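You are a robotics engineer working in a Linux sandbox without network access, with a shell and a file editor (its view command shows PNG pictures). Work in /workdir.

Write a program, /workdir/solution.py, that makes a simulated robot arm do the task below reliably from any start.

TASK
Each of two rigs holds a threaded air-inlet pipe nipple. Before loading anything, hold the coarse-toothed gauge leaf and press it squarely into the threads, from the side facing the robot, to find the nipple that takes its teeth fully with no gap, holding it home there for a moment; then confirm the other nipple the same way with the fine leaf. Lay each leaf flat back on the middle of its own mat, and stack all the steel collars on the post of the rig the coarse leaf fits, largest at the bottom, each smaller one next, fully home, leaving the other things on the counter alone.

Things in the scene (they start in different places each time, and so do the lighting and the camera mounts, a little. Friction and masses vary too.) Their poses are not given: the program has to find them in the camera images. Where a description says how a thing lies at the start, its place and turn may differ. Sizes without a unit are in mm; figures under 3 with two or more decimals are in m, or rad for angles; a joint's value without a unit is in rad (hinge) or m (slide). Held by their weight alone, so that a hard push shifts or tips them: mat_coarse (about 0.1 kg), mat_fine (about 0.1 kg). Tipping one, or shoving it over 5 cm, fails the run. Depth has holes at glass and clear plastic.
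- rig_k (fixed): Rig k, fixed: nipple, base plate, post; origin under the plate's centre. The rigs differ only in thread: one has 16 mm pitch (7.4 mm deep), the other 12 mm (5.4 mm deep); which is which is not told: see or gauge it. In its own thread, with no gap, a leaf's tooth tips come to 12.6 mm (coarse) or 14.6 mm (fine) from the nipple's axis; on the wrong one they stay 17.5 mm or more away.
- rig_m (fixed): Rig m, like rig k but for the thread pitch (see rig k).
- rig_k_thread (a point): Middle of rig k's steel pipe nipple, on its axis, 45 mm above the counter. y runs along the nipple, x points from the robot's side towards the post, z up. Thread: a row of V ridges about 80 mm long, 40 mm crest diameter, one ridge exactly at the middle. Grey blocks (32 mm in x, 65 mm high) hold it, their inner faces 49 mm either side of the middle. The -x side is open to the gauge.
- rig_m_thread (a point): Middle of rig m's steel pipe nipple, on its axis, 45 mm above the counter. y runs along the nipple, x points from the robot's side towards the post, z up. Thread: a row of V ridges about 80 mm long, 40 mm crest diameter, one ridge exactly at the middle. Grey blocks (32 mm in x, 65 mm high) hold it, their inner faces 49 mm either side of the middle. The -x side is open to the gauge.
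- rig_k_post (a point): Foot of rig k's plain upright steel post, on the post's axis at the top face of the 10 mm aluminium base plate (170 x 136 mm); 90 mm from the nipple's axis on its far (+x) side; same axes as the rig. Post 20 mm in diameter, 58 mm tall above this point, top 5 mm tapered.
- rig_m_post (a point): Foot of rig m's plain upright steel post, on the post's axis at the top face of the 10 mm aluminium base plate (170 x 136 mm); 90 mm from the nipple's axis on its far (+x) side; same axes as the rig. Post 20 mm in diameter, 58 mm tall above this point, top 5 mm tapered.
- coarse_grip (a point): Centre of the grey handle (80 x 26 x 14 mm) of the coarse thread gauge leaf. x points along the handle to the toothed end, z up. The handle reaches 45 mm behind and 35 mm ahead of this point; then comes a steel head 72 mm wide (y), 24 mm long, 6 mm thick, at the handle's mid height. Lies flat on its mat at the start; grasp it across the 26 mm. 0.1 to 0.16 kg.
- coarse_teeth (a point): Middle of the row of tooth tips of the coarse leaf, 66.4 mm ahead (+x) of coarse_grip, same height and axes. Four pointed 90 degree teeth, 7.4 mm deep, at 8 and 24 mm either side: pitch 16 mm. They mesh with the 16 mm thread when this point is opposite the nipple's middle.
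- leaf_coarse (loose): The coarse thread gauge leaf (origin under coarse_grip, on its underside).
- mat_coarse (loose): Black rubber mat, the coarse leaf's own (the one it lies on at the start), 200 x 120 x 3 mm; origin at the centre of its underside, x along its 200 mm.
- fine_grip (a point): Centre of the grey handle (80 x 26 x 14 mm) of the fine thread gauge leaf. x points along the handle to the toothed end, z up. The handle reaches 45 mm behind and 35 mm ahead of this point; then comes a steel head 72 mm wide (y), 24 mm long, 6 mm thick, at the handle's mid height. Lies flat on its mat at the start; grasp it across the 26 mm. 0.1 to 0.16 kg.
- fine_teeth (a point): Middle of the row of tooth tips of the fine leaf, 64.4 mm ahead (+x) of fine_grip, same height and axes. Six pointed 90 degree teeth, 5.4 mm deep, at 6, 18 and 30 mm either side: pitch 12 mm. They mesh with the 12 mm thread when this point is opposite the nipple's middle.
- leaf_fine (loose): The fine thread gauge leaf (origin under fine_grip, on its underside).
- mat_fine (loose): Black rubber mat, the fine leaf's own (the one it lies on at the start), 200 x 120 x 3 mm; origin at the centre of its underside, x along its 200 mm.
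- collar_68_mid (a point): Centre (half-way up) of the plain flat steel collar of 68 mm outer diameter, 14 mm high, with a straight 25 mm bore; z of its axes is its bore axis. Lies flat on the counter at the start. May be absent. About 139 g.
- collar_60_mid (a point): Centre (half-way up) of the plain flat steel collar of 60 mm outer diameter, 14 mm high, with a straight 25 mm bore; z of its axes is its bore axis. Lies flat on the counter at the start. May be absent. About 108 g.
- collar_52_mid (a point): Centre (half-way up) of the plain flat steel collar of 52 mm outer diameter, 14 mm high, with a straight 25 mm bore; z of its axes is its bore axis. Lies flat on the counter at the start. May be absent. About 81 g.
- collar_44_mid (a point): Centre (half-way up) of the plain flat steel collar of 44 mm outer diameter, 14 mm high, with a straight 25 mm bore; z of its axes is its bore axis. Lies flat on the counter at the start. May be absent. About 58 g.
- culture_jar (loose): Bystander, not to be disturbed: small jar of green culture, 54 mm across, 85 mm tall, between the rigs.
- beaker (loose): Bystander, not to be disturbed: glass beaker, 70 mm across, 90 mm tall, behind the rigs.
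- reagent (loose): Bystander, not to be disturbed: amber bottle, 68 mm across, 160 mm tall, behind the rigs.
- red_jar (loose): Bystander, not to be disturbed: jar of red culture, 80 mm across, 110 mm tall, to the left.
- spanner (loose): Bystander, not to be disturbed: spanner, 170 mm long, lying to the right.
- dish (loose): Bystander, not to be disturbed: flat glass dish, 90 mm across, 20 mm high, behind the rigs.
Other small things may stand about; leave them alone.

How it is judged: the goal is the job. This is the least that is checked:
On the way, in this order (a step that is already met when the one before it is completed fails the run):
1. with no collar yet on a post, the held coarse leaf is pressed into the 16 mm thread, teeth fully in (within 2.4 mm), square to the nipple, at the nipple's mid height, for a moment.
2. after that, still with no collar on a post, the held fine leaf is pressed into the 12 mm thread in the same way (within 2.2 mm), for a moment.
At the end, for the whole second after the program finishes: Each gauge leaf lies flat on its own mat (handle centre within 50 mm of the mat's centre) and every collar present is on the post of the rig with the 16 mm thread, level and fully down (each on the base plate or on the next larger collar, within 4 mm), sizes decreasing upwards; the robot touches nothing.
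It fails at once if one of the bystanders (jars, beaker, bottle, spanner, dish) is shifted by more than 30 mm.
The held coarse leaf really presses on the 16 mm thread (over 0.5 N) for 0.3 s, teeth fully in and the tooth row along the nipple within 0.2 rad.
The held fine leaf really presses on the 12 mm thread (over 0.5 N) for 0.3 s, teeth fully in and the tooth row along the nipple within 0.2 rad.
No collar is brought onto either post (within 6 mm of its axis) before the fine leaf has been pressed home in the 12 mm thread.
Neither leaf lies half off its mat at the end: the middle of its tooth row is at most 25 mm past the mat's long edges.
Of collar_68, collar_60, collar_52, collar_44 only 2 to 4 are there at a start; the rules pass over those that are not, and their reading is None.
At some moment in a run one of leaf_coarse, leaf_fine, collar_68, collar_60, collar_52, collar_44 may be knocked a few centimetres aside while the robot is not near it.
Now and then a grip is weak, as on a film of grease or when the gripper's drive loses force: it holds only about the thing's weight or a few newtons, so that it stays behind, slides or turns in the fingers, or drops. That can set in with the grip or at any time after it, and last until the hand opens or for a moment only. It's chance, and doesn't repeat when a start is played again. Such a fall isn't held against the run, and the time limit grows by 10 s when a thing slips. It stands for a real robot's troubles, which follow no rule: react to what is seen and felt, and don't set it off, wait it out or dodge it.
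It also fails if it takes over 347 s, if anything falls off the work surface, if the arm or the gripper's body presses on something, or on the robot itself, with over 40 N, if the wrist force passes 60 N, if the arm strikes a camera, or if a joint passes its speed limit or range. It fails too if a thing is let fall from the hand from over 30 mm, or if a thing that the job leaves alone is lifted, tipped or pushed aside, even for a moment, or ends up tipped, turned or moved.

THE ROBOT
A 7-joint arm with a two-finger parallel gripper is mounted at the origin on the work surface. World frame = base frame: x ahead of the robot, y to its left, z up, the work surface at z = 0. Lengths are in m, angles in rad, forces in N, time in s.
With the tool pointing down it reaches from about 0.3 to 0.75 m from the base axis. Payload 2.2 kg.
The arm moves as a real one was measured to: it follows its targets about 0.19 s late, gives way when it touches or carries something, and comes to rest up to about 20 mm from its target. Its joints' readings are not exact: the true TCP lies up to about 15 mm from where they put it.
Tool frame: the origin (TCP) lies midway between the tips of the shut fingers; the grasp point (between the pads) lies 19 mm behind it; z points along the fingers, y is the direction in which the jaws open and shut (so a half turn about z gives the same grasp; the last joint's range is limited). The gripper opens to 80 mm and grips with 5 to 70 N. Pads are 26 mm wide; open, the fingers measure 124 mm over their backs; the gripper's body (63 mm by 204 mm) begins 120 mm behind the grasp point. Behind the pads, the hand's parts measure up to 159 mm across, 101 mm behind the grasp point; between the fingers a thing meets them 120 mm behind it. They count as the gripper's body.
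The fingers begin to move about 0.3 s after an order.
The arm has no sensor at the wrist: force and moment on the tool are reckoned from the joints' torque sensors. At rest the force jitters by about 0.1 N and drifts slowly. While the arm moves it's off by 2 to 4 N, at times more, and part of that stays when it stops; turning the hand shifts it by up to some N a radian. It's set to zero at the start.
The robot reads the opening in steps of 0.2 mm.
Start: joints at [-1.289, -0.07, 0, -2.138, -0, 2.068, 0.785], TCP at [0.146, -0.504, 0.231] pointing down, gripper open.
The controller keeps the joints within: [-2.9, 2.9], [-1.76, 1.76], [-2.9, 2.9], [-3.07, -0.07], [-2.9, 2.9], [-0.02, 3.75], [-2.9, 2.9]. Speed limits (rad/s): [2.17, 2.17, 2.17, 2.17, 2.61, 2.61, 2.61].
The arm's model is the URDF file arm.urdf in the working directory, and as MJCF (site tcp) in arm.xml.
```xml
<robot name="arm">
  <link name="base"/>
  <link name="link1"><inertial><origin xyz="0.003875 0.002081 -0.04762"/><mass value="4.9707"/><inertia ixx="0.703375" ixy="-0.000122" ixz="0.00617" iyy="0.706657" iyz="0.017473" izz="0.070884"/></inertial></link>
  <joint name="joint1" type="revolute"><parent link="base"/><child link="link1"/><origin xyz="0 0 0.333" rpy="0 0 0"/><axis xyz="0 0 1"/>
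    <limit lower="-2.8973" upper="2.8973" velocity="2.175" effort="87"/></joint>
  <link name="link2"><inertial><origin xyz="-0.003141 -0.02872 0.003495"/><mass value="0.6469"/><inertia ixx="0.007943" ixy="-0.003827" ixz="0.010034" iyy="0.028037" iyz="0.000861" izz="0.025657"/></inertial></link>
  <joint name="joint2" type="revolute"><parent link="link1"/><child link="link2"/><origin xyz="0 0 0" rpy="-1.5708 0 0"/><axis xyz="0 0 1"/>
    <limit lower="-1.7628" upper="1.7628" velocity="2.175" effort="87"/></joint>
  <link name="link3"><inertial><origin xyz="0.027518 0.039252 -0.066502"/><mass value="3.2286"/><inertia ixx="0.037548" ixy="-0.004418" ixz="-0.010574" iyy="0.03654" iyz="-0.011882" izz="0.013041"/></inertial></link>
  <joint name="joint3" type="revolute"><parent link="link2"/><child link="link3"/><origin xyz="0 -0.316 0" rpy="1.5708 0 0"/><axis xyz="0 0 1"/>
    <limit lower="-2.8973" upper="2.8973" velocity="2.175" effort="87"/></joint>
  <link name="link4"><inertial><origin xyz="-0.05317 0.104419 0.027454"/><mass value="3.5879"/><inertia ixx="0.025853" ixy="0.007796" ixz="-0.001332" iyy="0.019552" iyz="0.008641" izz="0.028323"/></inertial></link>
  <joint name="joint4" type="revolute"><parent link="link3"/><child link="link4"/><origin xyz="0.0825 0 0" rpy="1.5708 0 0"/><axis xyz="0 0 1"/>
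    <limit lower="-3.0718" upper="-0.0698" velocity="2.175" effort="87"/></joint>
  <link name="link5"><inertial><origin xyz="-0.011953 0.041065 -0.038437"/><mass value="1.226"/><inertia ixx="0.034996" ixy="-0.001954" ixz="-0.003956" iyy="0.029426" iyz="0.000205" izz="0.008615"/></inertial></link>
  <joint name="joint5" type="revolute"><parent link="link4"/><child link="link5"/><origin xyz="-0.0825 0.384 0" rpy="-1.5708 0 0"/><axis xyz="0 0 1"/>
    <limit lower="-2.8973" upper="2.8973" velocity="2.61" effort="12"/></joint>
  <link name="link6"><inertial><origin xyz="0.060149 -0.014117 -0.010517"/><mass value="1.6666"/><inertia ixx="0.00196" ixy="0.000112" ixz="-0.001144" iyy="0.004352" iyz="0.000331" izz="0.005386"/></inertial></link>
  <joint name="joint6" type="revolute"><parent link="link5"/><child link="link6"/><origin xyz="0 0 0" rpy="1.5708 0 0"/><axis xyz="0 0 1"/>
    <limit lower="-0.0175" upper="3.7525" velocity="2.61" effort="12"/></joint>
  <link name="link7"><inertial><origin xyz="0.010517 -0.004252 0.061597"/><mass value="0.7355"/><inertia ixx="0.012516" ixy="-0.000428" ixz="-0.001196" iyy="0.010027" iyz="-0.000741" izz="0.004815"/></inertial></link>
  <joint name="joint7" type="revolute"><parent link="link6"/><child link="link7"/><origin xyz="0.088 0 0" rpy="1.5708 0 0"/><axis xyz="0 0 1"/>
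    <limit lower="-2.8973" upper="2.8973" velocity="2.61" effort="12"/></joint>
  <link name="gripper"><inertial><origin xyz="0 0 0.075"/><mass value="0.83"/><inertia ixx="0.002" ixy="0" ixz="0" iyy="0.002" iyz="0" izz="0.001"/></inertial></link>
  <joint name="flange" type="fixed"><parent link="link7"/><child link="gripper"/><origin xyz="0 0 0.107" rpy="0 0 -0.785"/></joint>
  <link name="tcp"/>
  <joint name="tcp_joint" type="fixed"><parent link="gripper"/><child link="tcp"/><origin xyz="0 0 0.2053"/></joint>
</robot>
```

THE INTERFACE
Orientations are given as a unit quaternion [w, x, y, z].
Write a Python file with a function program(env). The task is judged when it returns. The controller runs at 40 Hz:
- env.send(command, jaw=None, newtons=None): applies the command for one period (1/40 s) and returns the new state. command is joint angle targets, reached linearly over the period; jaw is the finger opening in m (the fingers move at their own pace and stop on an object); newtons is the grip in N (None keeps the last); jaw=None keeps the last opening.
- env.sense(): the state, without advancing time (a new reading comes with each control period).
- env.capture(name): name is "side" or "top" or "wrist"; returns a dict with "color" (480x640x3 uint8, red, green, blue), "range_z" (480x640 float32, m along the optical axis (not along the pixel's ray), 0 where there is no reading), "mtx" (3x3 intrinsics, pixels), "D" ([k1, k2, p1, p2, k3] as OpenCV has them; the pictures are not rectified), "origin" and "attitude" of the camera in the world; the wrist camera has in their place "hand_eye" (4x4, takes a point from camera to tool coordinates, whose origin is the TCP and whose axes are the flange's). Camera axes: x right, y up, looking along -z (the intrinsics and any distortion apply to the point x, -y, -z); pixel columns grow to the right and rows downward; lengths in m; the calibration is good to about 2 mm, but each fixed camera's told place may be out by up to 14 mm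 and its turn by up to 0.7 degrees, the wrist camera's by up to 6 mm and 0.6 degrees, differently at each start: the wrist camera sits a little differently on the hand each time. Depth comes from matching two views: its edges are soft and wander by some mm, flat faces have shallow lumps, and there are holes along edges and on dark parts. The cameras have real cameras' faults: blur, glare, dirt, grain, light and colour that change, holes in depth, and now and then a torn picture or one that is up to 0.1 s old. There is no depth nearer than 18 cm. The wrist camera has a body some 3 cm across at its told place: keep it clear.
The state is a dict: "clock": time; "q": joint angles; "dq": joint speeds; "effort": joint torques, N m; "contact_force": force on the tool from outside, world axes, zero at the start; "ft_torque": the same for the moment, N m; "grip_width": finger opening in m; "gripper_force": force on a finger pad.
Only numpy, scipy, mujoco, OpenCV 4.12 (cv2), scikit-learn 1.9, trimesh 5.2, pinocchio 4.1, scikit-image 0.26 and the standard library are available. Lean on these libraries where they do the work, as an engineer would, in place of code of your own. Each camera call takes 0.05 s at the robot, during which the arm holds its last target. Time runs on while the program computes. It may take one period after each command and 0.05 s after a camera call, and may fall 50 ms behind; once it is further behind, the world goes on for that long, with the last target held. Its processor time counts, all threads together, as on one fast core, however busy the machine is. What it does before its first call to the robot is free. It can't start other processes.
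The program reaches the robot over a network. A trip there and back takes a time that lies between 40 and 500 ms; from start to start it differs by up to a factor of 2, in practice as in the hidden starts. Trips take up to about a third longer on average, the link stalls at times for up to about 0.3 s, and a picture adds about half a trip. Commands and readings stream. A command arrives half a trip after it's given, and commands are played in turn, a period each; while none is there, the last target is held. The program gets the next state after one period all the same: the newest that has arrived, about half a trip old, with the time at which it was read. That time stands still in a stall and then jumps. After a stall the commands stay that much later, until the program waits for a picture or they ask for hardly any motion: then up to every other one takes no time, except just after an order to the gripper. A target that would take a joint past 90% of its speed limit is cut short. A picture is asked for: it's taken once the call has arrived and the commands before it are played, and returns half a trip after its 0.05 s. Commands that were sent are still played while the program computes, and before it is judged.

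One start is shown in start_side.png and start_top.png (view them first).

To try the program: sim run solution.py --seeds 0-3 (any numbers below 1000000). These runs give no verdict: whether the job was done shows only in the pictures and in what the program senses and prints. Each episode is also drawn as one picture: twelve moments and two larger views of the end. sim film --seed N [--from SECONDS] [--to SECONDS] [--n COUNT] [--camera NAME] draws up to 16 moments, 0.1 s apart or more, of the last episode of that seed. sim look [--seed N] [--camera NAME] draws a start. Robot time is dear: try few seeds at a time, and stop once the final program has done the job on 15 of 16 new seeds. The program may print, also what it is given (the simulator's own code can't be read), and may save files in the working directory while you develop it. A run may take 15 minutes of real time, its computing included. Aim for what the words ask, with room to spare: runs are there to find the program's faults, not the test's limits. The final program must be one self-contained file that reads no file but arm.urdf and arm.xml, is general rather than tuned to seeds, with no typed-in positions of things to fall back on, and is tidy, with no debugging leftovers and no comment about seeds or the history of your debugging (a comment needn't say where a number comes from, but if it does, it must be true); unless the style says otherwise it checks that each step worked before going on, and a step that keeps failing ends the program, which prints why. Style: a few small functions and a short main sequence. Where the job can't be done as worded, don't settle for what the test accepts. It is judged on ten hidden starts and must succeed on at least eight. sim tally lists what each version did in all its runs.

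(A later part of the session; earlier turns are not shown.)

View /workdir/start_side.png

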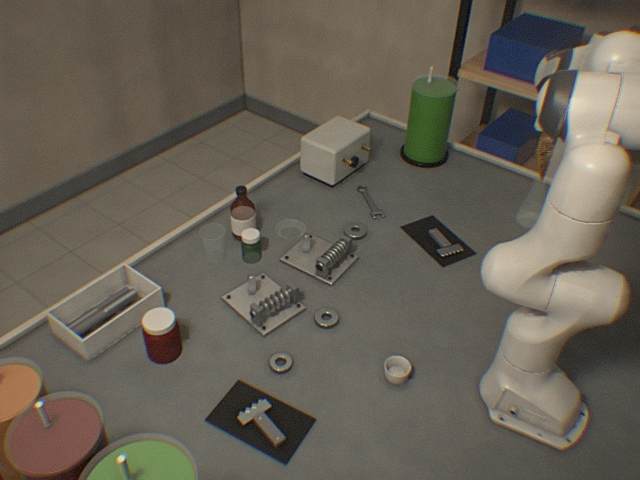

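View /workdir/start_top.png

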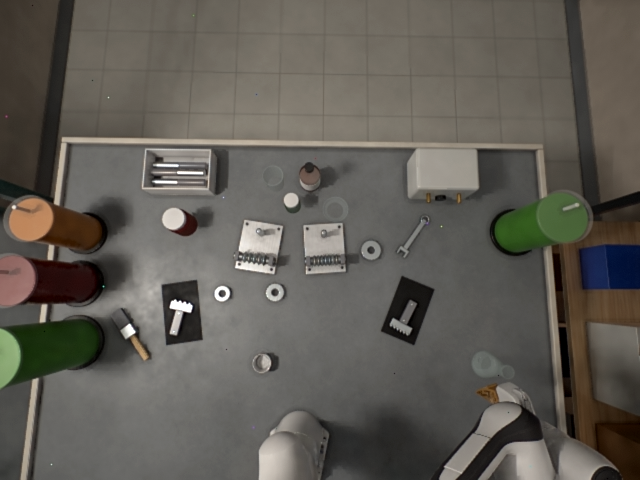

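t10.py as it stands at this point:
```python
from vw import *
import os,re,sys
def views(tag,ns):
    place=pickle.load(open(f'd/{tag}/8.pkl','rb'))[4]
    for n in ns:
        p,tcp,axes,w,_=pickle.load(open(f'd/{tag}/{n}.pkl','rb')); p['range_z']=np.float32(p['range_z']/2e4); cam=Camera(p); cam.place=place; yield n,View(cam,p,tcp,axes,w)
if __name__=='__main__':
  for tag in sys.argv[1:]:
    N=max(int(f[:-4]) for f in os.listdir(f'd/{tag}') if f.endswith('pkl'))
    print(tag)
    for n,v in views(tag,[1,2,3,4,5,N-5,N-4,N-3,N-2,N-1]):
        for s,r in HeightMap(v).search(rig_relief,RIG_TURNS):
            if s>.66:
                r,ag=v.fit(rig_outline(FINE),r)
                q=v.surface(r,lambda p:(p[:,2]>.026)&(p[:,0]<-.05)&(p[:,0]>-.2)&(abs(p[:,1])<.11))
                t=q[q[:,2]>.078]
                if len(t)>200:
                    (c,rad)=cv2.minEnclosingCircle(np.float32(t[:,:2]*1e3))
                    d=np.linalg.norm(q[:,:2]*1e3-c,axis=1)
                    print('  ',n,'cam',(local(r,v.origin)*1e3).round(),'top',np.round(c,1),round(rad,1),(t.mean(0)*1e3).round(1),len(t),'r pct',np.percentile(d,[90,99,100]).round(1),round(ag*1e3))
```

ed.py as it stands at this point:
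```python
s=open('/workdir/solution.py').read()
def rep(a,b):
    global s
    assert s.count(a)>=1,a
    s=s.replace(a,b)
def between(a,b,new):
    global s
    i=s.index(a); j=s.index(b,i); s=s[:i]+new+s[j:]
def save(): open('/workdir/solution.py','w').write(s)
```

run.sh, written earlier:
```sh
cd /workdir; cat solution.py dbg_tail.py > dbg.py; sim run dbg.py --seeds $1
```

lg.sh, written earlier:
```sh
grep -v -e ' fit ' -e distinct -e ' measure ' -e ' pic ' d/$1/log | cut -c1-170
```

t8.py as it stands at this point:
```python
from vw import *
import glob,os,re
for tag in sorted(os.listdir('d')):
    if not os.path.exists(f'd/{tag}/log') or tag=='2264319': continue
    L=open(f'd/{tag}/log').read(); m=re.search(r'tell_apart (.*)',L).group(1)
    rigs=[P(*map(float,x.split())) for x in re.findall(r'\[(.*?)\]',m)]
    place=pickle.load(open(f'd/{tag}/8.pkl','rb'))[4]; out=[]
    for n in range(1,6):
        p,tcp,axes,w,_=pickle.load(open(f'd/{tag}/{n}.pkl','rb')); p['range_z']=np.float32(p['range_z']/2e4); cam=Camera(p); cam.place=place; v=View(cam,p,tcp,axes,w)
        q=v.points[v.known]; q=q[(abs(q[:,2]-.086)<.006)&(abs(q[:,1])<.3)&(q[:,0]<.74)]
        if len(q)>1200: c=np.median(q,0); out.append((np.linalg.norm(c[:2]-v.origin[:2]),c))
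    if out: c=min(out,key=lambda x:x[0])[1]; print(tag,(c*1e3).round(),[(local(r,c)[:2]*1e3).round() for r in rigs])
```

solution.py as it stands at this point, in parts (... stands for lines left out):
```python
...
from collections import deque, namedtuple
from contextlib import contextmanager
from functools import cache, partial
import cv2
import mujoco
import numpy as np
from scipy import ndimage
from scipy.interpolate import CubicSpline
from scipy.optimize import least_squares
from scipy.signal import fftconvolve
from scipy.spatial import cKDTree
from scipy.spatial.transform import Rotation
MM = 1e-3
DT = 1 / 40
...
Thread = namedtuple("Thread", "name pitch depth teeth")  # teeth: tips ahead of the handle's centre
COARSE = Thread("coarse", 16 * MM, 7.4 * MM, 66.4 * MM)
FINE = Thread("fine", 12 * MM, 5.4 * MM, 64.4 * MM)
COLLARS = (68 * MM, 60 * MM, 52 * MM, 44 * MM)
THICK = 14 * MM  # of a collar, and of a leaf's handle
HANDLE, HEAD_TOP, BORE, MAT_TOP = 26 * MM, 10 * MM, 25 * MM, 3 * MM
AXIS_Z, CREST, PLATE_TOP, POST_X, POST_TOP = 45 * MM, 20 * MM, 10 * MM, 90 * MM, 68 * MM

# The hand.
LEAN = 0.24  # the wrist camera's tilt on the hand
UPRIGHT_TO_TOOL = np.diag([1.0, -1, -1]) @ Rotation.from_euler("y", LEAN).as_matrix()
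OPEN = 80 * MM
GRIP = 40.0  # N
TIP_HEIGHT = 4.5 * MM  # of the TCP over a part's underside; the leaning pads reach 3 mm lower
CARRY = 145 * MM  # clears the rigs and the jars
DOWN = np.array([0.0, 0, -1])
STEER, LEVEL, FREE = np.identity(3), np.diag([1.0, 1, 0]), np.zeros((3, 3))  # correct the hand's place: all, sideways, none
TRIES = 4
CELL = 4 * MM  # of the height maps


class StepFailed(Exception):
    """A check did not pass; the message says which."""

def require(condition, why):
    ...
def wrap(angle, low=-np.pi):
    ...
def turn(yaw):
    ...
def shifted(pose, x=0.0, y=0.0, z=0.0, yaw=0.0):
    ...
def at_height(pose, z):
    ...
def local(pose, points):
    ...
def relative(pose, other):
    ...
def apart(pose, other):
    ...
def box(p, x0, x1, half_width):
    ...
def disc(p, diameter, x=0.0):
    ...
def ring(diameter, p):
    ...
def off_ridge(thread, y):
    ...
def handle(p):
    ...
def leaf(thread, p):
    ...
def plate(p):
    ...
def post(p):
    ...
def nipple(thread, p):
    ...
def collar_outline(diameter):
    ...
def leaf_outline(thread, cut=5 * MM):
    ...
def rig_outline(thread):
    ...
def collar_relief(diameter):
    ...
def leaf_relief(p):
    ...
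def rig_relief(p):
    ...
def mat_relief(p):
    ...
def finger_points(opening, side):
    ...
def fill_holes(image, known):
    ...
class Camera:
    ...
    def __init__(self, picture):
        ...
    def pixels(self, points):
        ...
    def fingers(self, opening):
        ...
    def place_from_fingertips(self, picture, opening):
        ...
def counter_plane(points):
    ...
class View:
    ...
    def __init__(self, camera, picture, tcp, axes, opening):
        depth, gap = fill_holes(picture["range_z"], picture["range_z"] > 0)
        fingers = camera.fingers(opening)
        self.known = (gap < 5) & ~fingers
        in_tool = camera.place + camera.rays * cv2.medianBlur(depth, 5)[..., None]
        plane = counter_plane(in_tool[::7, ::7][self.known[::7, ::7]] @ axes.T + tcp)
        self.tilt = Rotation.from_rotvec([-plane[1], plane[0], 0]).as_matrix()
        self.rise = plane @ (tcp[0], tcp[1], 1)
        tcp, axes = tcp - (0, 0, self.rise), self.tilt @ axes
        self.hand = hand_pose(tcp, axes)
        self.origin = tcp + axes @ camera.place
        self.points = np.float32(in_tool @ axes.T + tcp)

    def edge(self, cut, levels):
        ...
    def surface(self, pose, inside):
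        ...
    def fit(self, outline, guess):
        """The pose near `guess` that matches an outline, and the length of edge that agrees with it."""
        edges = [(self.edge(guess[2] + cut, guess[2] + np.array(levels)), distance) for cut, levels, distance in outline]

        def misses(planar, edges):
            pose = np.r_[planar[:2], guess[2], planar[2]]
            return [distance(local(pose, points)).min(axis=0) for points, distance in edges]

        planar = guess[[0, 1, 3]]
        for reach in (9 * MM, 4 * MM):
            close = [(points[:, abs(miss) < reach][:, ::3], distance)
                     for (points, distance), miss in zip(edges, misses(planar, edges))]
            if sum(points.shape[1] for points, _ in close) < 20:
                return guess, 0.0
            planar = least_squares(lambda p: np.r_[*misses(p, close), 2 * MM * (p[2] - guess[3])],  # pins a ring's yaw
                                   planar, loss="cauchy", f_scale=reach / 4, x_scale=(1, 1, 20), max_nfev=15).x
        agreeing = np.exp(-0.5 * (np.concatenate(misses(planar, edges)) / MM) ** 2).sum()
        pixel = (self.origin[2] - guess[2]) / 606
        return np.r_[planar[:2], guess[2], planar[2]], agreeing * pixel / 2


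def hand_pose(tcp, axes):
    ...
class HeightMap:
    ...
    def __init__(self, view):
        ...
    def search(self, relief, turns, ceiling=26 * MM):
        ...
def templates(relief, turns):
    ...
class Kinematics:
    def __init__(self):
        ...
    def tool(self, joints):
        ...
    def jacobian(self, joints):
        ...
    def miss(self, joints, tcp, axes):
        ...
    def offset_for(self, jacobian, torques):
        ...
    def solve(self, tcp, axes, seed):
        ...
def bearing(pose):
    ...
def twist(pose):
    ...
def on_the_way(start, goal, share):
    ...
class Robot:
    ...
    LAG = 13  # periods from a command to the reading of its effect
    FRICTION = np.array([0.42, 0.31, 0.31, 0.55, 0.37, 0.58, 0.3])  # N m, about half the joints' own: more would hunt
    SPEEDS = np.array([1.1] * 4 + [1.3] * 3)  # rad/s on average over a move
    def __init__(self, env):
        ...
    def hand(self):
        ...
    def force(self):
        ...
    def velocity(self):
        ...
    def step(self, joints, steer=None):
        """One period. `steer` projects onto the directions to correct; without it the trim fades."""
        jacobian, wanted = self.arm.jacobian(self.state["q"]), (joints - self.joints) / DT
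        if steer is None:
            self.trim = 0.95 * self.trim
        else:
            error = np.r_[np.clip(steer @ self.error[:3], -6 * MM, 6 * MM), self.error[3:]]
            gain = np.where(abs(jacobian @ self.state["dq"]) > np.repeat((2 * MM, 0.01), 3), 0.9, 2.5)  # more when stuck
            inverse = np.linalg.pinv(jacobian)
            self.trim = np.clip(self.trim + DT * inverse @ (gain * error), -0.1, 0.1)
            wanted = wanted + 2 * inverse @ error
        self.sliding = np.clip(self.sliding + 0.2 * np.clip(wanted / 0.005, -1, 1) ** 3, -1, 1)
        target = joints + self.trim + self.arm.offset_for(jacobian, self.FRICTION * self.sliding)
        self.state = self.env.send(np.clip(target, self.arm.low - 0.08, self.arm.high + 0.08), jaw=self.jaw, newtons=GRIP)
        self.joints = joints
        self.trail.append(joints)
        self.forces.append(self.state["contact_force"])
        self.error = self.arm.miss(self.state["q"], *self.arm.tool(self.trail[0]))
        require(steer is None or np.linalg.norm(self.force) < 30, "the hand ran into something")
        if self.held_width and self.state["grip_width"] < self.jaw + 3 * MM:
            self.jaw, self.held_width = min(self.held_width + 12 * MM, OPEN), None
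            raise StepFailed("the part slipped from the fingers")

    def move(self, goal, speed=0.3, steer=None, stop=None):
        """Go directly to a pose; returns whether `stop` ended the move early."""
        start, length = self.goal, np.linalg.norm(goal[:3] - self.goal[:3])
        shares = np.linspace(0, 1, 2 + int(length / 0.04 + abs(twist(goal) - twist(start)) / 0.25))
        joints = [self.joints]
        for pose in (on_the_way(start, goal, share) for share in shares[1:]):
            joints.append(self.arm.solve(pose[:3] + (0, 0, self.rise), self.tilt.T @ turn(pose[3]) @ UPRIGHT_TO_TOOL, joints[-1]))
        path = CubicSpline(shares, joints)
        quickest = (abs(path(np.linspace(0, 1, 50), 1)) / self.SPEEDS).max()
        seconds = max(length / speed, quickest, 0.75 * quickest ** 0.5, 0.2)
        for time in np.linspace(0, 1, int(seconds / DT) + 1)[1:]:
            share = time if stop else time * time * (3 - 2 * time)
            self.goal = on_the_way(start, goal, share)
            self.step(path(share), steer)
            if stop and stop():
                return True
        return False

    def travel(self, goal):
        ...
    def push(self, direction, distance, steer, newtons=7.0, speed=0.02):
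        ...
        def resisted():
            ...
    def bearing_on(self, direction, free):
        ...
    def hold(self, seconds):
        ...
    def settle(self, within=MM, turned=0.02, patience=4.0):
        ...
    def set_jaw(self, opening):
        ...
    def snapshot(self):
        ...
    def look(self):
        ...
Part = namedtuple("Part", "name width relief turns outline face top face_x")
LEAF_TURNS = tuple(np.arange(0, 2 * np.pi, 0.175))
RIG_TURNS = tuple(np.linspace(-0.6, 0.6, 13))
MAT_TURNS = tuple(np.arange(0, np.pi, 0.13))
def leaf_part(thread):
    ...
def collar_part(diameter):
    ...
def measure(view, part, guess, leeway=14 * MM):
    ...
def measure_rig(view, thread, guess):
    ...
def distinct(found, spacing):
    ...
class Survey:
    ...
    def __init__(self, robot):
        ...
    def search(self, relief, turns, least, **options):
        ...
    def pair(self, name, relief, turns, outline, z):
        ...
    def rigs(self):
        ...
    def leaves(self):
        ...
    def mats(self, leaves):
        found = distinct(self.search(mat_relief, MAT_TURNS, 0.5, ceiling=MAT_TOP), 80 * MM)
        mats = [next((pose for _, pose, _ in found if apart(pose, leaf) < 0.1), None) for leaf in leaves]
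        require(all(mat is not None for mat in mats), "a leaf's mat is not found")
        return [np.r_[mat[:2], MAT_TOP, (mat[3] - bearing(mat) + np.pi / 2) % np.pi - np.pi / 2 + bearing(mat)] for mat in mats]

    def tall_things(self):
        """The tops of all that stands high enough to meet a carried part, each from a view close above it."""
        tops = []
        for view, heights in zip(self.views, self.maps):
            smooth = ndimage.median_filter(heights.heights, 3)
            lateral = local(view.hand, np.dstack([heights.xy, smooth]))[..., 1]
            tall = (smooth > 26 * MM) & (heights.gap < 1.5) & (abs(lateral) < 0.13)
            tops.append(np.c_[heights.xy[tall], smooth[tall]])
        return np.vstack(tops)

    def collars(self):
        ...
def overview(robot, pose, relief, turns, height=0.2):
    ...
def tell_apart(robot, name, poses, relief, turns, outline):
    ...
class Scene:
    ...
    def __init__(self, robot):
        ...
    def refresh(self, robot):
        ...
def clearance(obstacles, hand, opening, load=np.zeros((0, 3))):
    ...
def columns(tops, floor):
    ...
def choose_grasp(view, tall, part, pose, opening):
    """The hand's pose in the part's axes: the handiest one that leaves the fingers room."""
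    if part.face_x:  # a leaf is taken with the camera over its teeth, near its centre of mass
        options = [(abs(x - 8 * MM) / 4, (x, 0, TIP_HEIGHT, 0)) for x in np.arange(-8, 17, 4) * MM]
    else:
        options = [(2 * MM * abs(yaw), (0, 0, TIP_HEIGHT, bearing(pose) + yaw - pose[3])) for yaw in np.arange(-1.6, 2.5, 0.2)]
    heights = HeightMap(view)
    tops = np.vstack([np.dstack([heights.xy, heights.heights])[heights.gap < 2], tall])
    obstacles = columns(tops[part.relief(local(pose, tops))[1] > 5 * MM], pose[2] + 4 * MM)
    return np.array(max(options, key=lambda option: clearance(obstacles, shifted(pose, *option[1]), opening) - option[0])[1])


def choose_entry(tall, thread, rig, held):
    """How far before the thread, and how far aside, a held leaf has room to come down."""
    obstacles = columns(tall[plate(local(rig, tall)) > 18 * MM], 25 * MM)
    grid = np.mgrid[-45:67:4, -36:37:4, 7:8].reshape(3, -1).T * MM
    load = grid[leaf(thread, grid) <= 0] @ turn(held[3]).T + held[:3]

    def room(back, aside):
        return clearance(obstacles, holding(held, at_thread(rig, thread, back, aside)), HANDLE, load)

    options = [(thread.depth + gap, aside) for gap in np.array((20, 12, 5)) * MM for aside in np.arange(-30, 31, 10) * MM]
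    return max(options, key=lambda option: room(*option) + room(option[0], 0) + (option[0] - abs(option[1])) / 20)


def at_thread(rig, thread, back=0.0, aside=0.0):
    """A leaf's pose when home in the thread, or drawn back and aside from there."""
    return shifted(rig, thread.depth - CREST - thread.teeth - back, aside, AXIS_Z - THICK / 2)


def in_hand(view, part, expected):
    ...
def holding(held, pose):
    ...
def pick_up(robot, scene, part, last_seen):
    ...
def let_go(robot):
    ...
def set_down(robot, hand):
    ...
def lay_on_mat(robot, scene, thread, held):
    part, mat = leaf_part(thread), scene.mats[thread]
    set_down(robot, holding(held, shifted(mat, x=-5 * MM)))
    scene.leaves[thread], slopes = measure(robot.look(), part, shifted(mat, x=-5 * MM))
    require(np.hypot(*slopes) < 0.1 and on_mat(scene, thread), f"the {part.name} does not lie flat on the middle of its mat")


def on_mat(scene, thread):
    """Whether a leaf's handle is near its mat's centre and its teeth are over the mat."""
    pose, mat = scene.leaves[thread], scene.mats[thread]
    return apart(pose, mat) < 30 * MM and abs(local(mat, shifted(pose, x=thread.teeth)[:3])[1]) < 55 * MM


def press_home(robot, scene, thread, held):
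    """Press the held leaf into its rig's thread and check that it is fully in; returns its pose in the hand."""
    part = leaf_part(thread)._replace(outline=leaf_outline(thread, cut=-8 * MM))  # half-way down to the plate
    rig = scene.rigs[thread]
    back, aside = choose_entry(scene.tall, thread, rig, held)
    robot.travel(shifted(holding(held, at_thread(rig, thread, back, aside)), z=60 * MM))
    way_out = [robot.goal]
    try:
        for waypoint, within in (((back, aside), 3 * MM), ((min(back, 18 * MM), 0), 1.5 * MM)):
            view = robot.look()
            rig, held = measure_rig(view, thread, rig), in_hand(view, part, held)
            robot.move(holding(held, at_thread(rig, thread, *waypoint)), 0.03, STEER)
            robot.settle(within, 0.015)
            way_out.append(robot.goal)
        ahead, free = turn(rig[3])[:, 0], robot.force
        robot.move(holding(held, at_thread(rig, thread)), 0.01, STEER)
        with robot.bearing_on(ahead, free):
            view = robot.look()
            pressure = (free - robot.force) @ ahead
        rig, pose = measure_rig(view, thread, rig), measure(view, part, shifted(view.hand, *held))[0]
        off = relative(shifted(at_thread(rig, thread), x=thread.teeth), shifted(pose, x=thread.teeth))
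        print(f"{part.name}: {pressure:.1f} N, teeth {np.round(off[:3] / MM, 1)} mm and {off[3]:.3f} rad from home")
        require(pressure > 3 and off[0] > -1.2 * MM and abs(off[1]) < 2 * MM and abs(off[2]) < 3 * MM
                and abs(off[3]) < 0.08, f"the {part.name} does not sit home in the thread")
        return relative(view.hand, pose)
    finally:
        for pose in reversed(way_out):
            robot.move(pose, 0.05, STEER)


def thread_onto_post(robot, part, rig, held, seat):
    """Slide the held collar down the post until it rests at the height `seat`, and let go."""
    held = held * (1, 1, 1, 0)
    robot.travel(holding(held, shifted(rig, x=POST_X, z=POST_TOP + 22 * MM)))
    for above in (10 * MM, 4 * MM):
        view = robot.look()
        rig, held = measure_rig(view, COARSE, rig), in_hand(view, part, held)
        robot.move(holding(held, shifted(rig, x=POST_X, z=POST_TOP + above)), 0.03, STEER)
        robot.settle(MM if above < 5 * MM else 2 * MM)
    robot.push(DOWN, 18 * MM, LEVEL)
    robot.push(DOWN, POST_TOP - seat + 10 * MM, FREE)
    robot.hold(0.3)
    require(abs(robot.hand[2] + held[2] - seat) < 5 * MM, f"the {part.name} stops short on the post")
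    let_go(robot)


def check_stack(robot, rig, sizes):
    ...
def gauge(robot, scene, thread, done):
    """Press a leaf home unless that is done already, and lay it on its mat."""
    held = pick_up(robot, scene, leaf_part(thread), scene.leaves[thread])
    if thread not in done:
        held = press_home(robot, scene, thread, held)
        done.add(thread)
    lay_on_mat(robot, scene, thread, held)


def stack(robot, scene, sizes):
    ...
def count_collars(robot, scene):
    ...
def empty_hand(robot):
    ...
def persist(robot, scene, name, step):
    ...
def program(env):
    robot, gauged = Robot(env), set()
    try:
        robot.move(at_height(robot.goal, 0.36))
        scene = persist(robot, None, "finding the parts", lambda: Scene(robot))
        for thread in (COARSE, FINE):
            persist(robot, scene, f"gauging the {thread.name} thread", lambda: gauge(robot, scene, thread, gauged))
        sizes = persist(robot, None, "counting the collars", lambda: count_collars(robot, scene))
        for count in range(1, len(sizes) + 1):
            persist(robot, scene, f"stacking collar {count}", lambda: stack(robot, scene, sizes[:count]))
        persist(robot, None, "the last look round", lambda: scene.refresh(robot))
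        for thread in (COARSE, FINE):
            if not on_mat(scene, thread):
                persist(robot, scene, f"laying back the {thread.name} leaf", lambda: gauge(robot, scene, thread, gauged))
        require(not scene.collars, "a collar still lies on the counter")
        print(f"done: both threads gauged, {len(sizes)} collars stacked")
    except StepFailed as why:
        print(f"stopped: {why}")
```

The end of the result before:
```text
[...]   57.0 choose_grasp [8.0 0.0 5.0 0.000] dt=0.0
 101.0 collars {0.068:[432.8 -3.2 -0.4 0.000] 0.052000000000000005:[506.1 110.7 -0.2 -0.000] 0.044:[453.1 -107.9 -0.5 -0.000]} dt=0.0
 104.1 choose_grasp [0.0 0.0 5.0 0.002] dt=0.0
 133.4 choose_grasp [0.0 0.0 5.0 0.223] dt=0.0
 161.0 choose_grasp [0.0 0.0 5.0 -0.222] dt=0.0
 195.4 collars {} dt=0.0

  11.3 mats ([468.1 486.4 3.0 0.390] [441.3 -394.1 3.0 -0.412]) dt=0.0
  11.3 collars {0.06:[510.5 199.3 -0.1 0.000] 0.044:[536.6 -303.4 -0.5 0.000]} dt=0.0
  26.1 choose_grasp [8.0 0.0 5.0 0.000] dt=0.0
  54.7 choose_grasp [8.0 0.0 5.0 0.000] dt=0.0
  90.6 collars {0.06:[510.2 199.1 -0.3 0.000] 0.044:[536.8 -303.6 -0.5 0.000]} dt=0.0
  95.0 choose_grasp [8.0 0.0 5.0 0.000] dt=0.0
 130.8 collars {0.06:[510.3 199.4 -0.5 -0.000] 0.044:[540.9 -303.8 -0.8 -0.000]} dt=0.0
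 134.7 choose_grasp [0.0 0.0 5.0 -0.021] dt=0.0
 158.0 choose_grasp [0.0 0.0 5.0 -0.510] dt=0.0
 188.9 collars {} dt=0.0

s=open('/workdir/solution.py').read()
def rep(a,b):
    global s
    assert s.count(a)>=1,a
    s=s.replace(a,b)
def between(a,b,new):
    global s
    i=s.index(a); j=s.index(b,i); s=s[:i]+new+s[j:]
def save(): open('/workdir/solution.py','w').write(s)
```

```bash
cd /workdir && grep -e pic -e choose_grasp d/6969803777/log | sed -n '/158.0/,+2p' ; python - <<'E'
from t10 import *
o=[]
for tag in ['6969800661','6969802072','6969803070','6969803777']:
    N=max(int(f[:-4]) for f in os.listdir(f'd/{tag}') if f.endswith('pkl'))
    L=open(f'd/{tag}/log').read()
    def ang(n): 
        t=pickle.load(open(f'd/{tag}/{n}.pkl','rb'))[1]; return np.arctan2(t[1],t[0])
    m=min(range(N-6,N+1),key=lambda k:abs(ang(k)-ang(1)))
    o.append(np.vstack([cv2.resize(hv(v,.025),(480,360)) for n,v in views(tag,[1,m])]))
cv2.imwrite('m.png',np.hstack(o))
E
```

View /workdir/m.png

```text
 158.0 pic 51
 158.0 choose_grasp [0.0 0.0 5.0 -0.510] dt=0.0
 160.2 pic 52
```

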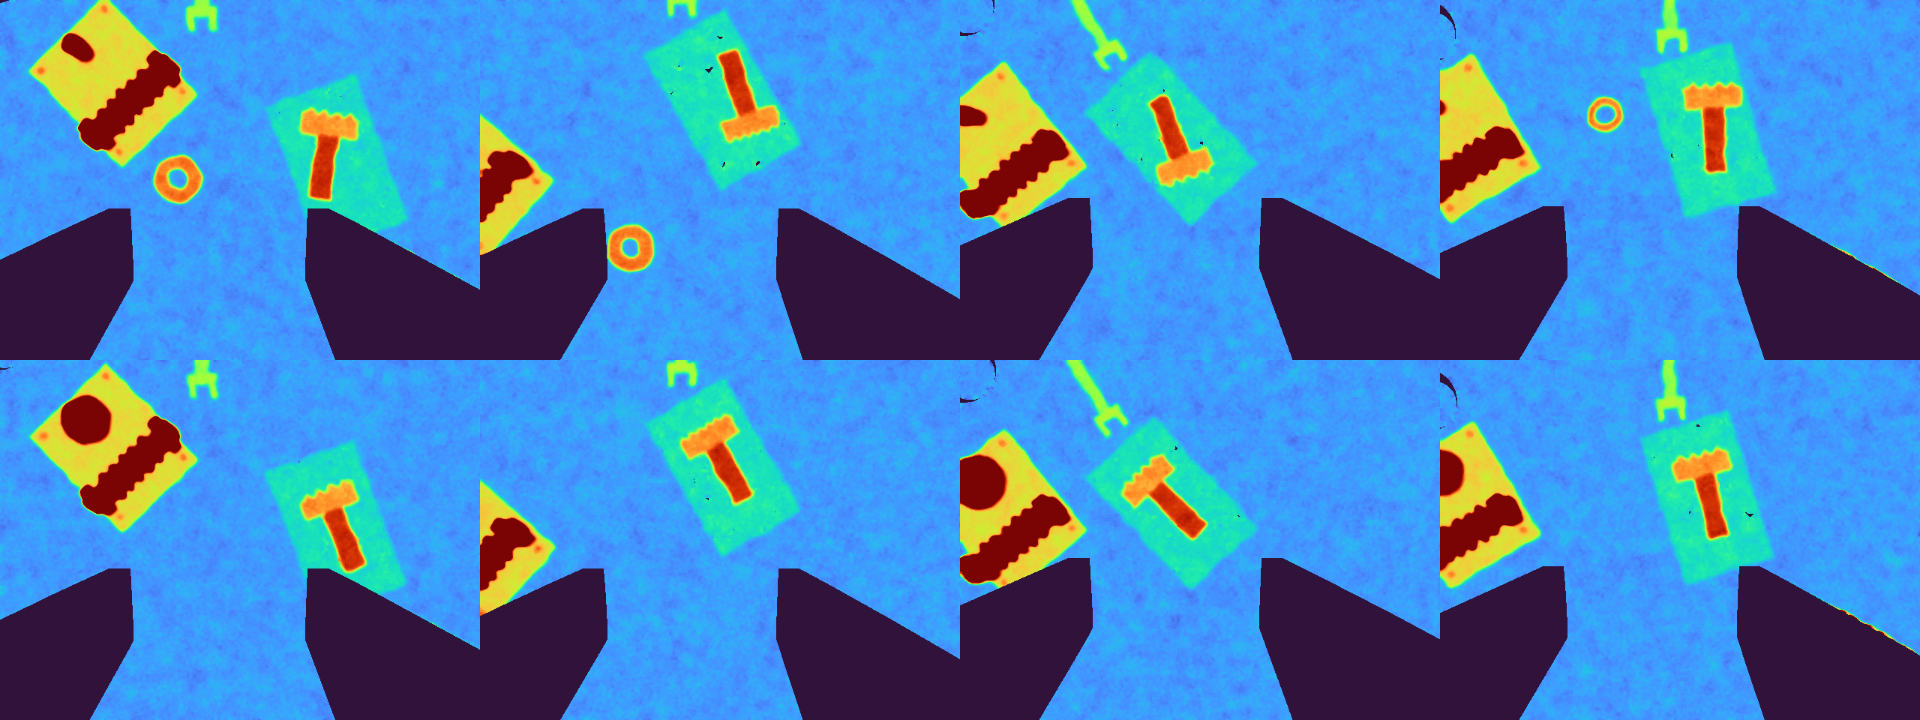

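```bash
cd /workdir && cp solution.py v12.py && python - <<'E'
from ed import *
between('def choose_entry(','def at_thread(','''def choose_route(robot, thread, rig):
    """Look for room in front of a rig; returns the leaf's way in as (back, aside) pairs, the last being home.

    Home is the thread's middle or, if something stands in the way there, one ridge along.
    """
    robot.jaw = OPEN
    robot.travel(shifted(at_height(rig, 0.22), x=-145 * MM))
    view = robot.look()
    tops = view.surface(measure_rig(view, thread, rig), lambda p: (p[:, 0] < -25 * MM) & (p[:, 2] > 26 * MM))
    obstacles, grasp = columns(tops, 25 * MM), (LEAF_GRASP, 0, TIP_HEIGHT)
    grid = np.mgrid[-45:67:2, -37:38:2, 7:8].reshape(3, -1).T * MM
    load = grid[abs(leaf(thread, grid)) < 1.1 * MM] - grasp

    @cache
    def room(back, aside):
        return clearance(obstacles, shifted(at_thread(np.zeros(4), thread, back, aside), *grasp), HANDLE, load)

    def merit(route):
        (back, aside), _, (_, home) = route
        return sum(room(*waypoint) for waypoint in route) + (back - abs(aside - home)) / 20

    for home in (0.0, thread.pitch, -thread.pitch):
        routes = [((back, home + aside), (min(back, 18 * MM), home), (0.0, home))
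                  for back in thread.depth + np.array((20, 12, 5)) * MM for aside in np.arange(-20, 21, 10) * MM]
        clear = [route for route in routes if min(room(*waypoint) for waypoint in route) > 3 * MM]
        if clear:
            return max(clear, key=merit)
    raise StepFailed(f"something that must be left alone stands where the {thread.name} leaf has to go")


''')
between('def press_home(','def thread_onto_post(','''def press_home(robot, thread, rig, held, route):
    """Press the held leaf into its rig's thread and check that it is fully in; returns its pose in the hand."""
    part = leaf_part(thread)._replace(outline=leaf_outline(thread, cut=-8 * MM))  # half-way down to the plate
    entry, before, home = route
    robot.travel(shifted(holding(held, at_thread(rig, thread, *entry)), z=60 * MM))
    way_out = [robot.goal]
    try:
        for waypoint, within in ((entry, 3 * MM), (before, 1.5 * MM)):
            view = robot.look()
            rig, held = measure_rig(view, thread, rig), in_hand(view, part, held)
            robot.move(holding(held, at_thread(rig, thread, *waypoint)), 0.03, STEER)
            robot.settle(within, 0.015)
            way_out.append(robot.goal)
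        ahead, free = turn(rig[3])[:, 0], robot.force
        robot.move(holding(held, at_thread(rig, thread, *home)), 0.01, STEER)
        with robot.bearing_on(ahead, free):
            view = robot.look()
            pressure = (free - robot.force) @ ahead
        rig, pose = measure_rig(view, thread, rig), measure(view, part, shifted(view.hand, *held))[0]
        off = relative(shifted(at_thread(rig, thread, *home), x=thread.teeth), shifted(pose, x=thread.teeth))
        print(f"{part.name}, {home[1] / MM:.0f} mm from the thread's middle: {pressure:.1f} N,",
              f"teeth {np.round(off[:3] / MM, 1)} mm and {off[3]:.3f} rad from home")
        require(pressure > 3 and off[0] > -1.2 * MM and abs(off[1]) < 2 * MM and abs(off[2]) < 3 * MM
                and abs(off[3]) < 0.08, f"the {part.name} does not sit home in the thread")
        return relative(view.hand, pose)
    finally:
        for pose in reversed(way_out):
            robot.move(pose, 0.05, STEER)


''')
rep('''    held = pick_up(robot, scene, leaf_part(thread), scene.leaves[thread])
    if thread not in done:
        held = press_home(robot, scene, thread, held)
''','''    route = None if thread in done else choose_route(robot, thread, scene.rigs[thread])
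    held = pick_up(robot, scene, leaf_part(thread), scene.leaves[thread])
    if route:
        held = press_home(robot, thread, scene.rigs[thread], held, route)
''')
rep('''CARRY = 145''','''LEAF_GRASP = 8 * MM  # ahead of the handle's centre, towards the leaf's centre of mass
CARRY = 145''')
rep('''    if part.face_x:  # a leaf is taken with the camera over its teeth, near its centre of mass
        options = [(abs(x - 8 * MM) / 4, (x, 0, TIP_HEIGHT, 0)) for x in np.arange(-8, 17, 4) * MM]
    else:
        options = [(2 * MM * abs(yaw), (0, 0, TIP_HEIGHT, bearing(pose) + yaw - pose[3])) for yaw in np.arange(-1.6, 2.5, 0.2)]
''','''    if part.face_x:  # a leaf is taken with the camera over its teeth
        costs = {(x, 0, TIP_HEIGHT, 0): abs(x - LEAF_GRASP) / 4 for x in np.arange(-8, 17, 4) * MM}
    else:
        costs = {(0, 0, TIP_HEIGHT, bearing(pose) + yaw - pose[3]): 2 * MM * abs(yaw)
                 for yaw in np.arange(-1.6, 2.5, 0.2)}
''')
rep('''    return np.array(max(options, key=lambda option: clearance(obstacles, shifted(pose, *option[1]), opening) - option[0])[1])
''','''    return np.array(max(costs, key=lambda grasp: clearance(obstacles, shifted(pose, *grasp), opening) - costs[grasp]))
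''')
rep("        self.origin = tcp + axes @ camera.place\n","        self.origin, self.focal = tcp + axes @ camera.place, camera.matrix[0, 0]\n")
rep("/ 606","/ self.focal")
rep('''STEER, LEVEL, FREE = np.identity(3), np.diag([1.0, 1, 0]), np.zeros((3, 3))  # correct the hand's place: all, sideways, none
''','''# In which directions the hand's place is corrected during a move: all, the level ones, none.
STEER, LEVEL, FREE = np.eye(3), np.diag([1.0, 1, 0]), np.zeros((3, 3))
''')
rep('''        edges = [(self.edge(guess[2] + cut, guess[2] + np.array(levels)), distance) for cut, levels, distance in outline]
''','''        edges = [(self.edge(guess[2] + cut, guess[2] + np.array(levels)), distance)
                 for cut, levels, distance in outline]
''')
rep('''        self.state = self.env.send(np.clip(target, self.arm.low - 0.08, self.arm.high + 0.08), jaw=self.jaw, newtons=GRIP)
''','''        target = np.clip(target, self.arm.low - 0.08, self.arm.high + 0.08)
        self.state = self.env.send(target, jaw=self.jaw, newtons=GRIP)
''')
rep('''            joints.append(self.arm.solve(pose[:3] + (0, 0, self.rise), self.tilt.T @ turn(pose[3]) @ UPRIGHT_TO_TOOL, joints[-1]))
''','''            axes = self.tilt.T @ turn(pose[3]) @ UPRIGHT_TO_TOOL
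            joints.append(self.arm.solve(pose[:3] + (0, 0, self.rise), axes, joints[-1]))
''')
rep('''        return [np.r_[mat[:2], MAT_TOP, (mat[3] - bearing(mat) + np.pi / 2) % np.pi - np.pi / 2 + bearing(mat)] for mat in mats]
''','''        outwards = [bearing(mat) + wrap(2 * (mat[3] - bearing(mat))) / 2 for mat in mats]
        return [np.r_[mat[:2], MAT_TOP, yaw] for mat, yaw in zip(mats, outwards)]
''')
rep('''    require(np.hypot(*slopes) < 0.1 and on_mat(scene, thread), f"the {part.name} does not lie flat on the middle of its mat")
''','''    require(np.hypot(*slopes) < 0.1 and on_mat(scene, thread),
            f"the {part.name} does not lie flat on the middle of its mat")
''')
rep('''        """The tops of all that stands high enough to meet a carried part, each from a view close above it."""''','''        """The tops of all that stands higher than a loose part, each from a view close above it."""''')
save()
E
sed -i "s/choose_entry/choose_route/g" dbg_tail.py lg.sh; awk 'length>120{print FILENAME": "FNR": "length}' solution.py; python -m pyflakes solution.py 2>&1 | head; python -c "
from solution import *
t=columns(np.zeros((0,3)),.025); print(clearance(t,np.zeros(4),.026))"; bash run.sh 9,103,113,200
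```

```text
solution.py: 434: 121
solution.py: 968: 121
0.02
seed 9: ran (176.45 s, 8.1 s of it while the program computed)
  peaks (forces smoothed over 0.04 s; joint_speed as a share of its limit): {'wrist_N': 10.77, 'joint_speed': 0.62}
  printed:
    TAG 8984564773
    coarse leaf, 0 mm from the thread's middle: 7.2 N, teeth [ 0.4  0.2 -0.7] mm and 0.003 rad from home
    fine leaf, -12 mm from the thread's middle: 6.3 N, teeth [ 0.4  0.5 -0.1] mm and 0.001 rad from home
    done: both threads gauged, 2 collars stacked
seed 103: ran (213.33 s, 8.07 s of it while the program computed)
  peaks (forces smoothed over 0.04 s; joint_speed as a share of its limit): {'wrist_N': 11.73, 'joint_speed': 0.65}
  printed:
    TAG 8984448978
    coarse leaf, 16 mm from the thread's middle: 9.3 N, teeth [ 0.8 -0.2 -1.1] mm and -0.004 rad from home
    fine leaf, 0 mm from the thread's middle: 6.7 N, teeth [ 0.5  0.4 -0.3] mm and 0.002 rad from home
    done: both threads gauged, 4 collars stacked
seed 113: ran (77.08 s, 8.43 s of it while the program computed)
  peaks (forces smoothed over 0.04 s; joint_speed as a share of its limit): {'wrist_N': 3.49, 'joint_speed': 0.51}
  printed:
    TAG 8984446013
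    gauging the coarse thread, try 1: something that must be left alone stands where the coarse leaf has to go
    gauging the coarse thread, try 2: something that must be left alone stands where the coarse leaf has to go
    gauging the coarse thread, try 3: something that must be left alone stands where the coarse leaf has to go
    gauging the coarse thread, try 4: something that must be left alone stands where the coarse leaf has to go
    stopped: gauging the coarse thread failed 4 times
seed 200: ran (158.97 s, 7.16 s of it while the program computed)
  peaks (forces smoothed over 0.04 s; joint_speed as a share of its limit): {'wrist_N': 12.86, 'joint_speed': 0.72}
  printed:
    TAG 8985160388
    coarse leaf, 0 mm from the thread's middle: 6.7 N, teeth [ 0.3  0.6 -0.3] mm and 0.003 rad from home
    fine leaf, 0 mm from the thread's middle: 6.7 N, teeth [ 0.3  0.2 -0.9] mm and 0.001 rad from home
    done: both threads gauged, 2 collars stacked
seed 9 drawn, picture: /workdir/pics/film_31_9.png
seed 103 drawn, picture: /workdir/pics/film_31_103.png
seed 113 drawn, picture: /workdir/pics/film_31_113.png
seed 200 drawn, picture: /workdir/pics/film_31_200.png
4 run
```

```bash
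cd /workdir && sim tally | tail -3; for t in 8984564773 8984448978 8984446013 8985160388; do grep choose_route d/$t/log | cut -c1-330; echo; done; wc -l solution.py
```

View /workdir/pics/film_31_103.png

```text
version 12, dbg.py: 4 runs, on seeds 9,103,109,113; peak wrist force 14 N, highest fall 0 mm, largest shift of a thing to be left alone 33 mm
version 13, dbg.py: 4 runs, on seeds 9,103,113,200; peak wrist force 13 N, highest fall 0 mm, largest shift of a thing to be left alone 0 mm
The program as it stands hasn't run.
  26.0 choose_route ((0.027 0.000) (0.018 0.000) (0.000 0.000)) dt=2.0
  26.0 choose_route room [20, 20, 20, 20, 20, 20, 20, 20, 20, 20, 20, 20, 20, 20, 20, 20, 20]
  65.8 choose_route ((0.010 -0.032) (0.010 -0.012) (0.000 -0.012)) dt=1.6
  65.8 choose_route room [4, 0, 0, 1, 0, 0, 0, 7, 0, 2, 0, 0, 10, 0, 5, 0, 0, 1, 0, 0, 0, 0, 0, 0, 2, 0, 0, 0, 0, 4, 0, 0, 0, 0, 13, 2, 11, 5, 1, 1, 0, 15, 2, 9, 1, 0, 18, 6, 11, 1, 0]

  24.0 choose_route ((0.027 0.026) (0.018 0.016) (0.000 0.016)) dt=1.6
  24.0 choose_route room [0, 1, 2, 0, 2, 9, 18, 0, 1, 1, 8, 18, 0, 2, 1, 9, 18, 0, 14, 13, 6, 15, 20, 20, 1, 4, 14, 20, 20, 1, 14, 5, 20, 20]
  62.5 choose_route ((0.025 0.000) (0.018 0.000) (0.000 0.000)) dt=1.8
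  62.5 choose_route room [20, 20, 20, 20, 20, 20, 20, 20, 20, 20, 20, 20, 20, 20, 20, 20, 20]

  25.5 choose_route FAIL something that must be left alone stands where the coarse leaf has to go [485.1 102.9 215.8 -0.116]
  41.1 choose_route FAIL something that must be left alone stands where the coarse leaf has to go [477.3 103.0 212.7 -0.130]
  57.6 choose_route FAIL something that must be left alone stands where the coarse leaf has to go [477.3 103.1 212.7 -0.130]
  74.4 choose_route FAIL something that must be left alone stands where the coarse leaf has to go [477.3 103.0 212.7 -0.130]

  25.8 choose_route ((0.027 0.000) (0.018 0.000) (0.000 0.000)) dt=2.5
  25.8 choose_route room [20, 20, 20, 20, 20, 20, 20, 20, 20, 20, 20, 20, 20, 20, 20, 20, 20]
  58.3 choose_route ((0.025 0.000) (0.018 0.000) (0.000 0.000)) dt=1.5
  58.3 choose_route room [20, 20, 20, 20, 20, 20, 20, 20, 20, 20, 20, 20, 20, 20, 20, 20, 20]

972 solution.py
```

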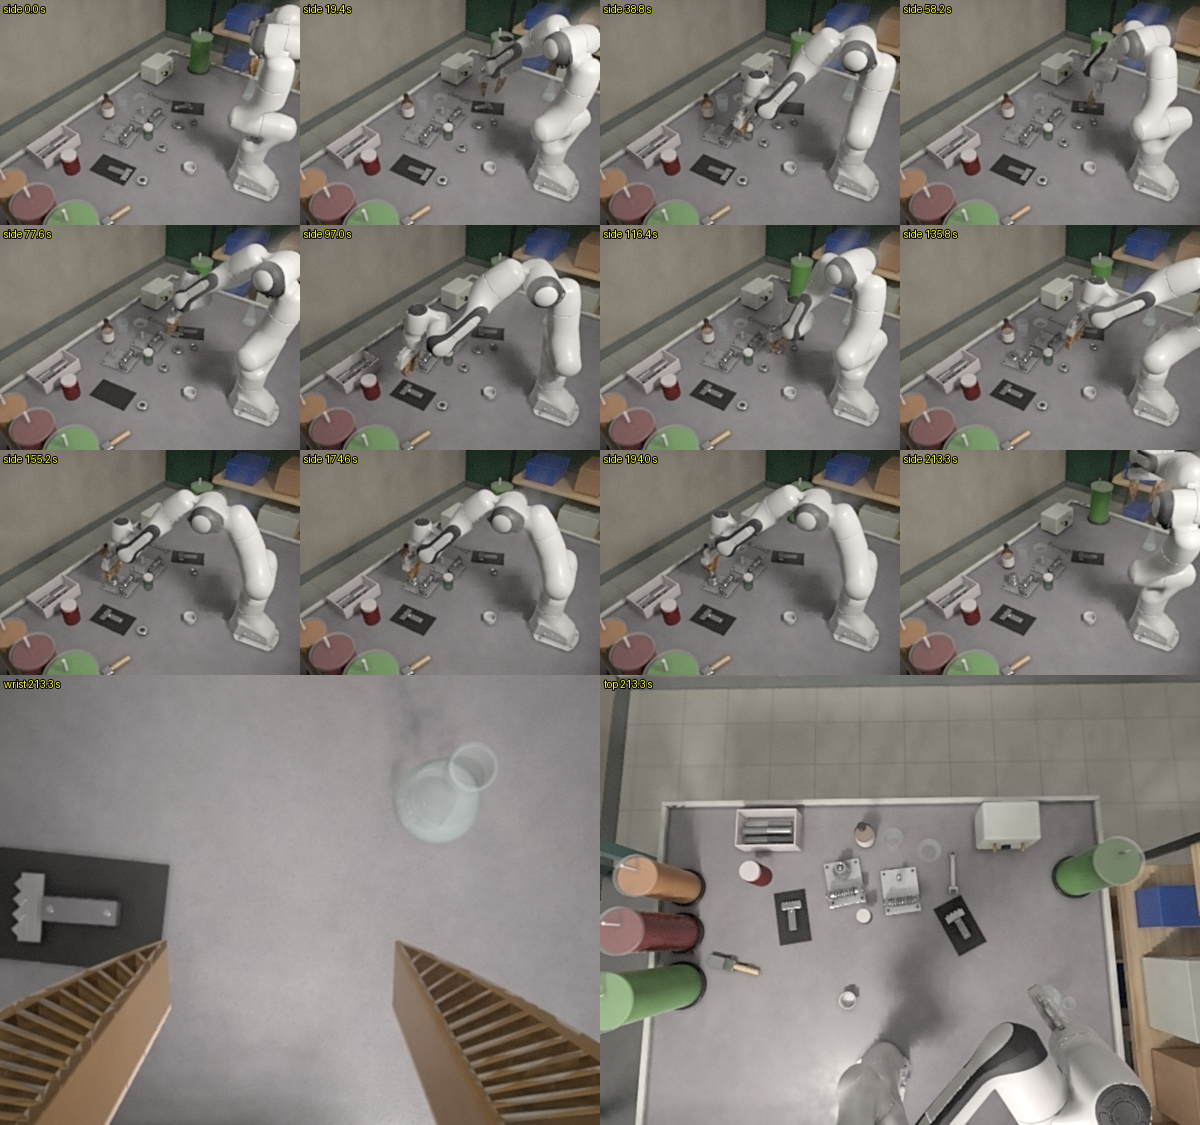

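```bash
cd /workdir && sed -n '434p;968p' solution.py && python - <<'E'
from ed import *
rep('''            gain = np.where(abs(jacobian @ self.state["dq"]) > np.repeat((2 * MM, 0.01), 3), 0.9, 2.5)  # more when stuck
''','''            moving = abs(jacobian @ self.state["dq"]) > np.repeat((2 * MM, 0.01), 3)
            gain = np.where(moving, 0.9, 2.5)
''')
rep('''                persist(robot, scene, f"laying back the {thread.name} leaf", lambda: gauge(robot, scene, thread, gauged))''','''                persist(robot, scene, f"tidying the {thread.name} leaf", lambda: gauge(robot, scene, thread, gauged))''')
rep('''    """Press a leaf home unless that is done already, and lay it on its mat."""''','''    """Press a leaf home unless its thread is among those `done`, and lay it on its mat."""''')
save()
E
awk 'length>120' solution.py; python - <<'E'
import ast,re
s=open('/workdir/solution.py').read(); t=ast.parse(s)
names=[n.name for n in ast.walk(t) if isinstance(n,(ast.FunctionDef,ast.ClassDef))]+[a.asname or a.name for n in ast.walk(t) if isinstance(n,(ast.Import,ast.ImportFrom)) for a in n.names]+re.findall(r'\b[A-Z_]{3,}\b',s)
print({n for n in names if len(re.findall(r'\b'+n+r'\b',s))<2})
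E
sim run solution.py --seeds 500-503; sim tally | tail -2
```

```text
            gain = np.where(abs(jacobian @ self.state["dq"]) > np.repeat((2 * MM, 0.01), 3), 0.9, 2.5)  # more when stuck
                persist(robot, scene, f"laying back the {thread.name} leaf", lambda: gauge(robot, scene, thread, gauged))
{'program'}
seed 500: ran (230.98 s, 9.51 s of it while the program computed)
  peaks (forces smoothed over 0.04 s; joint_speed as a share of its limit): {'wrist_N': 13.36, 'joint_speed': 0.66}
  printed:
    coarse leaf, 0 mm from the thread's middle: 6.1 N, teeth [ 0.1  0.1 -1.1] mm and -0.003 rad from home
    gauging the fine thread, try 1: the part slipped from the fingers
    fine leaf, 0 mm from the thread's middle: 7.2 N, teeth [ 0.2 -0.5 -0.7] mm and -0.002 rad from home
    done: both threads gauged, 2 collars stacked
seed 501: ran (232.02 s, 10.97 s of it while the program computed)
  peaks (forces smoothed over 0.04 s; joint_speed as a share of its limit): {'wrist_N': 13.62, 'joint_speed': 0.73}
  printed:
    coarse leaf, 0 mm from the thread's middle: 7.1 N, teeth [ 0.3 -0.1 -1.4] mm and 0.002 rad from home
    fine leaf, 0 mm from the thread's middle: 9.5 N, teeth [ 0.3  0.4 -0. ] mm and -0.002 rad from home
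    stacking collar 1, try 1: the 52 mm collar sits askew in the fingers
    done: both threads gauged, 2 collars stacked
seed 502: ran (187.99 s, 8.34 s of it while the program computed)
  peaks (forces smoothed over 0.04 s; joint_speed as a share of its limit): {'wrist_N': 14.68, 'joint_speed': 0.69}
  printed:
    coarse leaf, 0 mm from the thread's middle: 7.5 N, teeth [ 0.6  0.3 -1.3] mm and -0.004 rad from home
    fine leaf, 0 mm from the thread's middle: 7.0 N, teeth [ 0.4 -0.3 -0.6] mm and 0.005 rad from home
    done: both threads gauged, 3 collars stacked
seed 503: ran (200.29 s, 9.47 s of it while the program computed)
  peaks (forces smoothed over 0.04 s; joint_speed as a share of its limit): {'wrist_N': 11.8, 'joint_speed': 0.65}
  printed:
    coarse leaf, 0 mm from the thread's middle: 6.6 N, teeth [ 0.4  0.3 -0.5] mm and -0.002 rad from home
    fine leaf, 0 mm from the thread's middle: 6.6 N, teeth [ 0.7  0.3 -0.6] mm and -0.001 rad from home
    stacking collar 2, try 1: the part slipped from the fingers
    done: both threads gauged, 2 collars stacked
seed 500 drawn, picture: /workdir/pics/film_35_500.png
seed 501 drawn, picture: /workdir/pics/film_35_501.png
seed 502 drawn, picture: /workdir/pics/film_35_502.png
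seed 503 drawn, picture: /workdir/pics/film_35_503.png
4 run
version 13, dbg.py: 4 runs, on seeds 9,103,113,200; peak wrist force 13 N, highest fall 0 mm, largest shift of a thing to be left alone 0 mm
version 14, solution.py as it stands: 4 runs, on seeds 500-503; peak wrist force 15 N, highest fall 0 mm, largest shift of a thing to be left alone 0 mm
```

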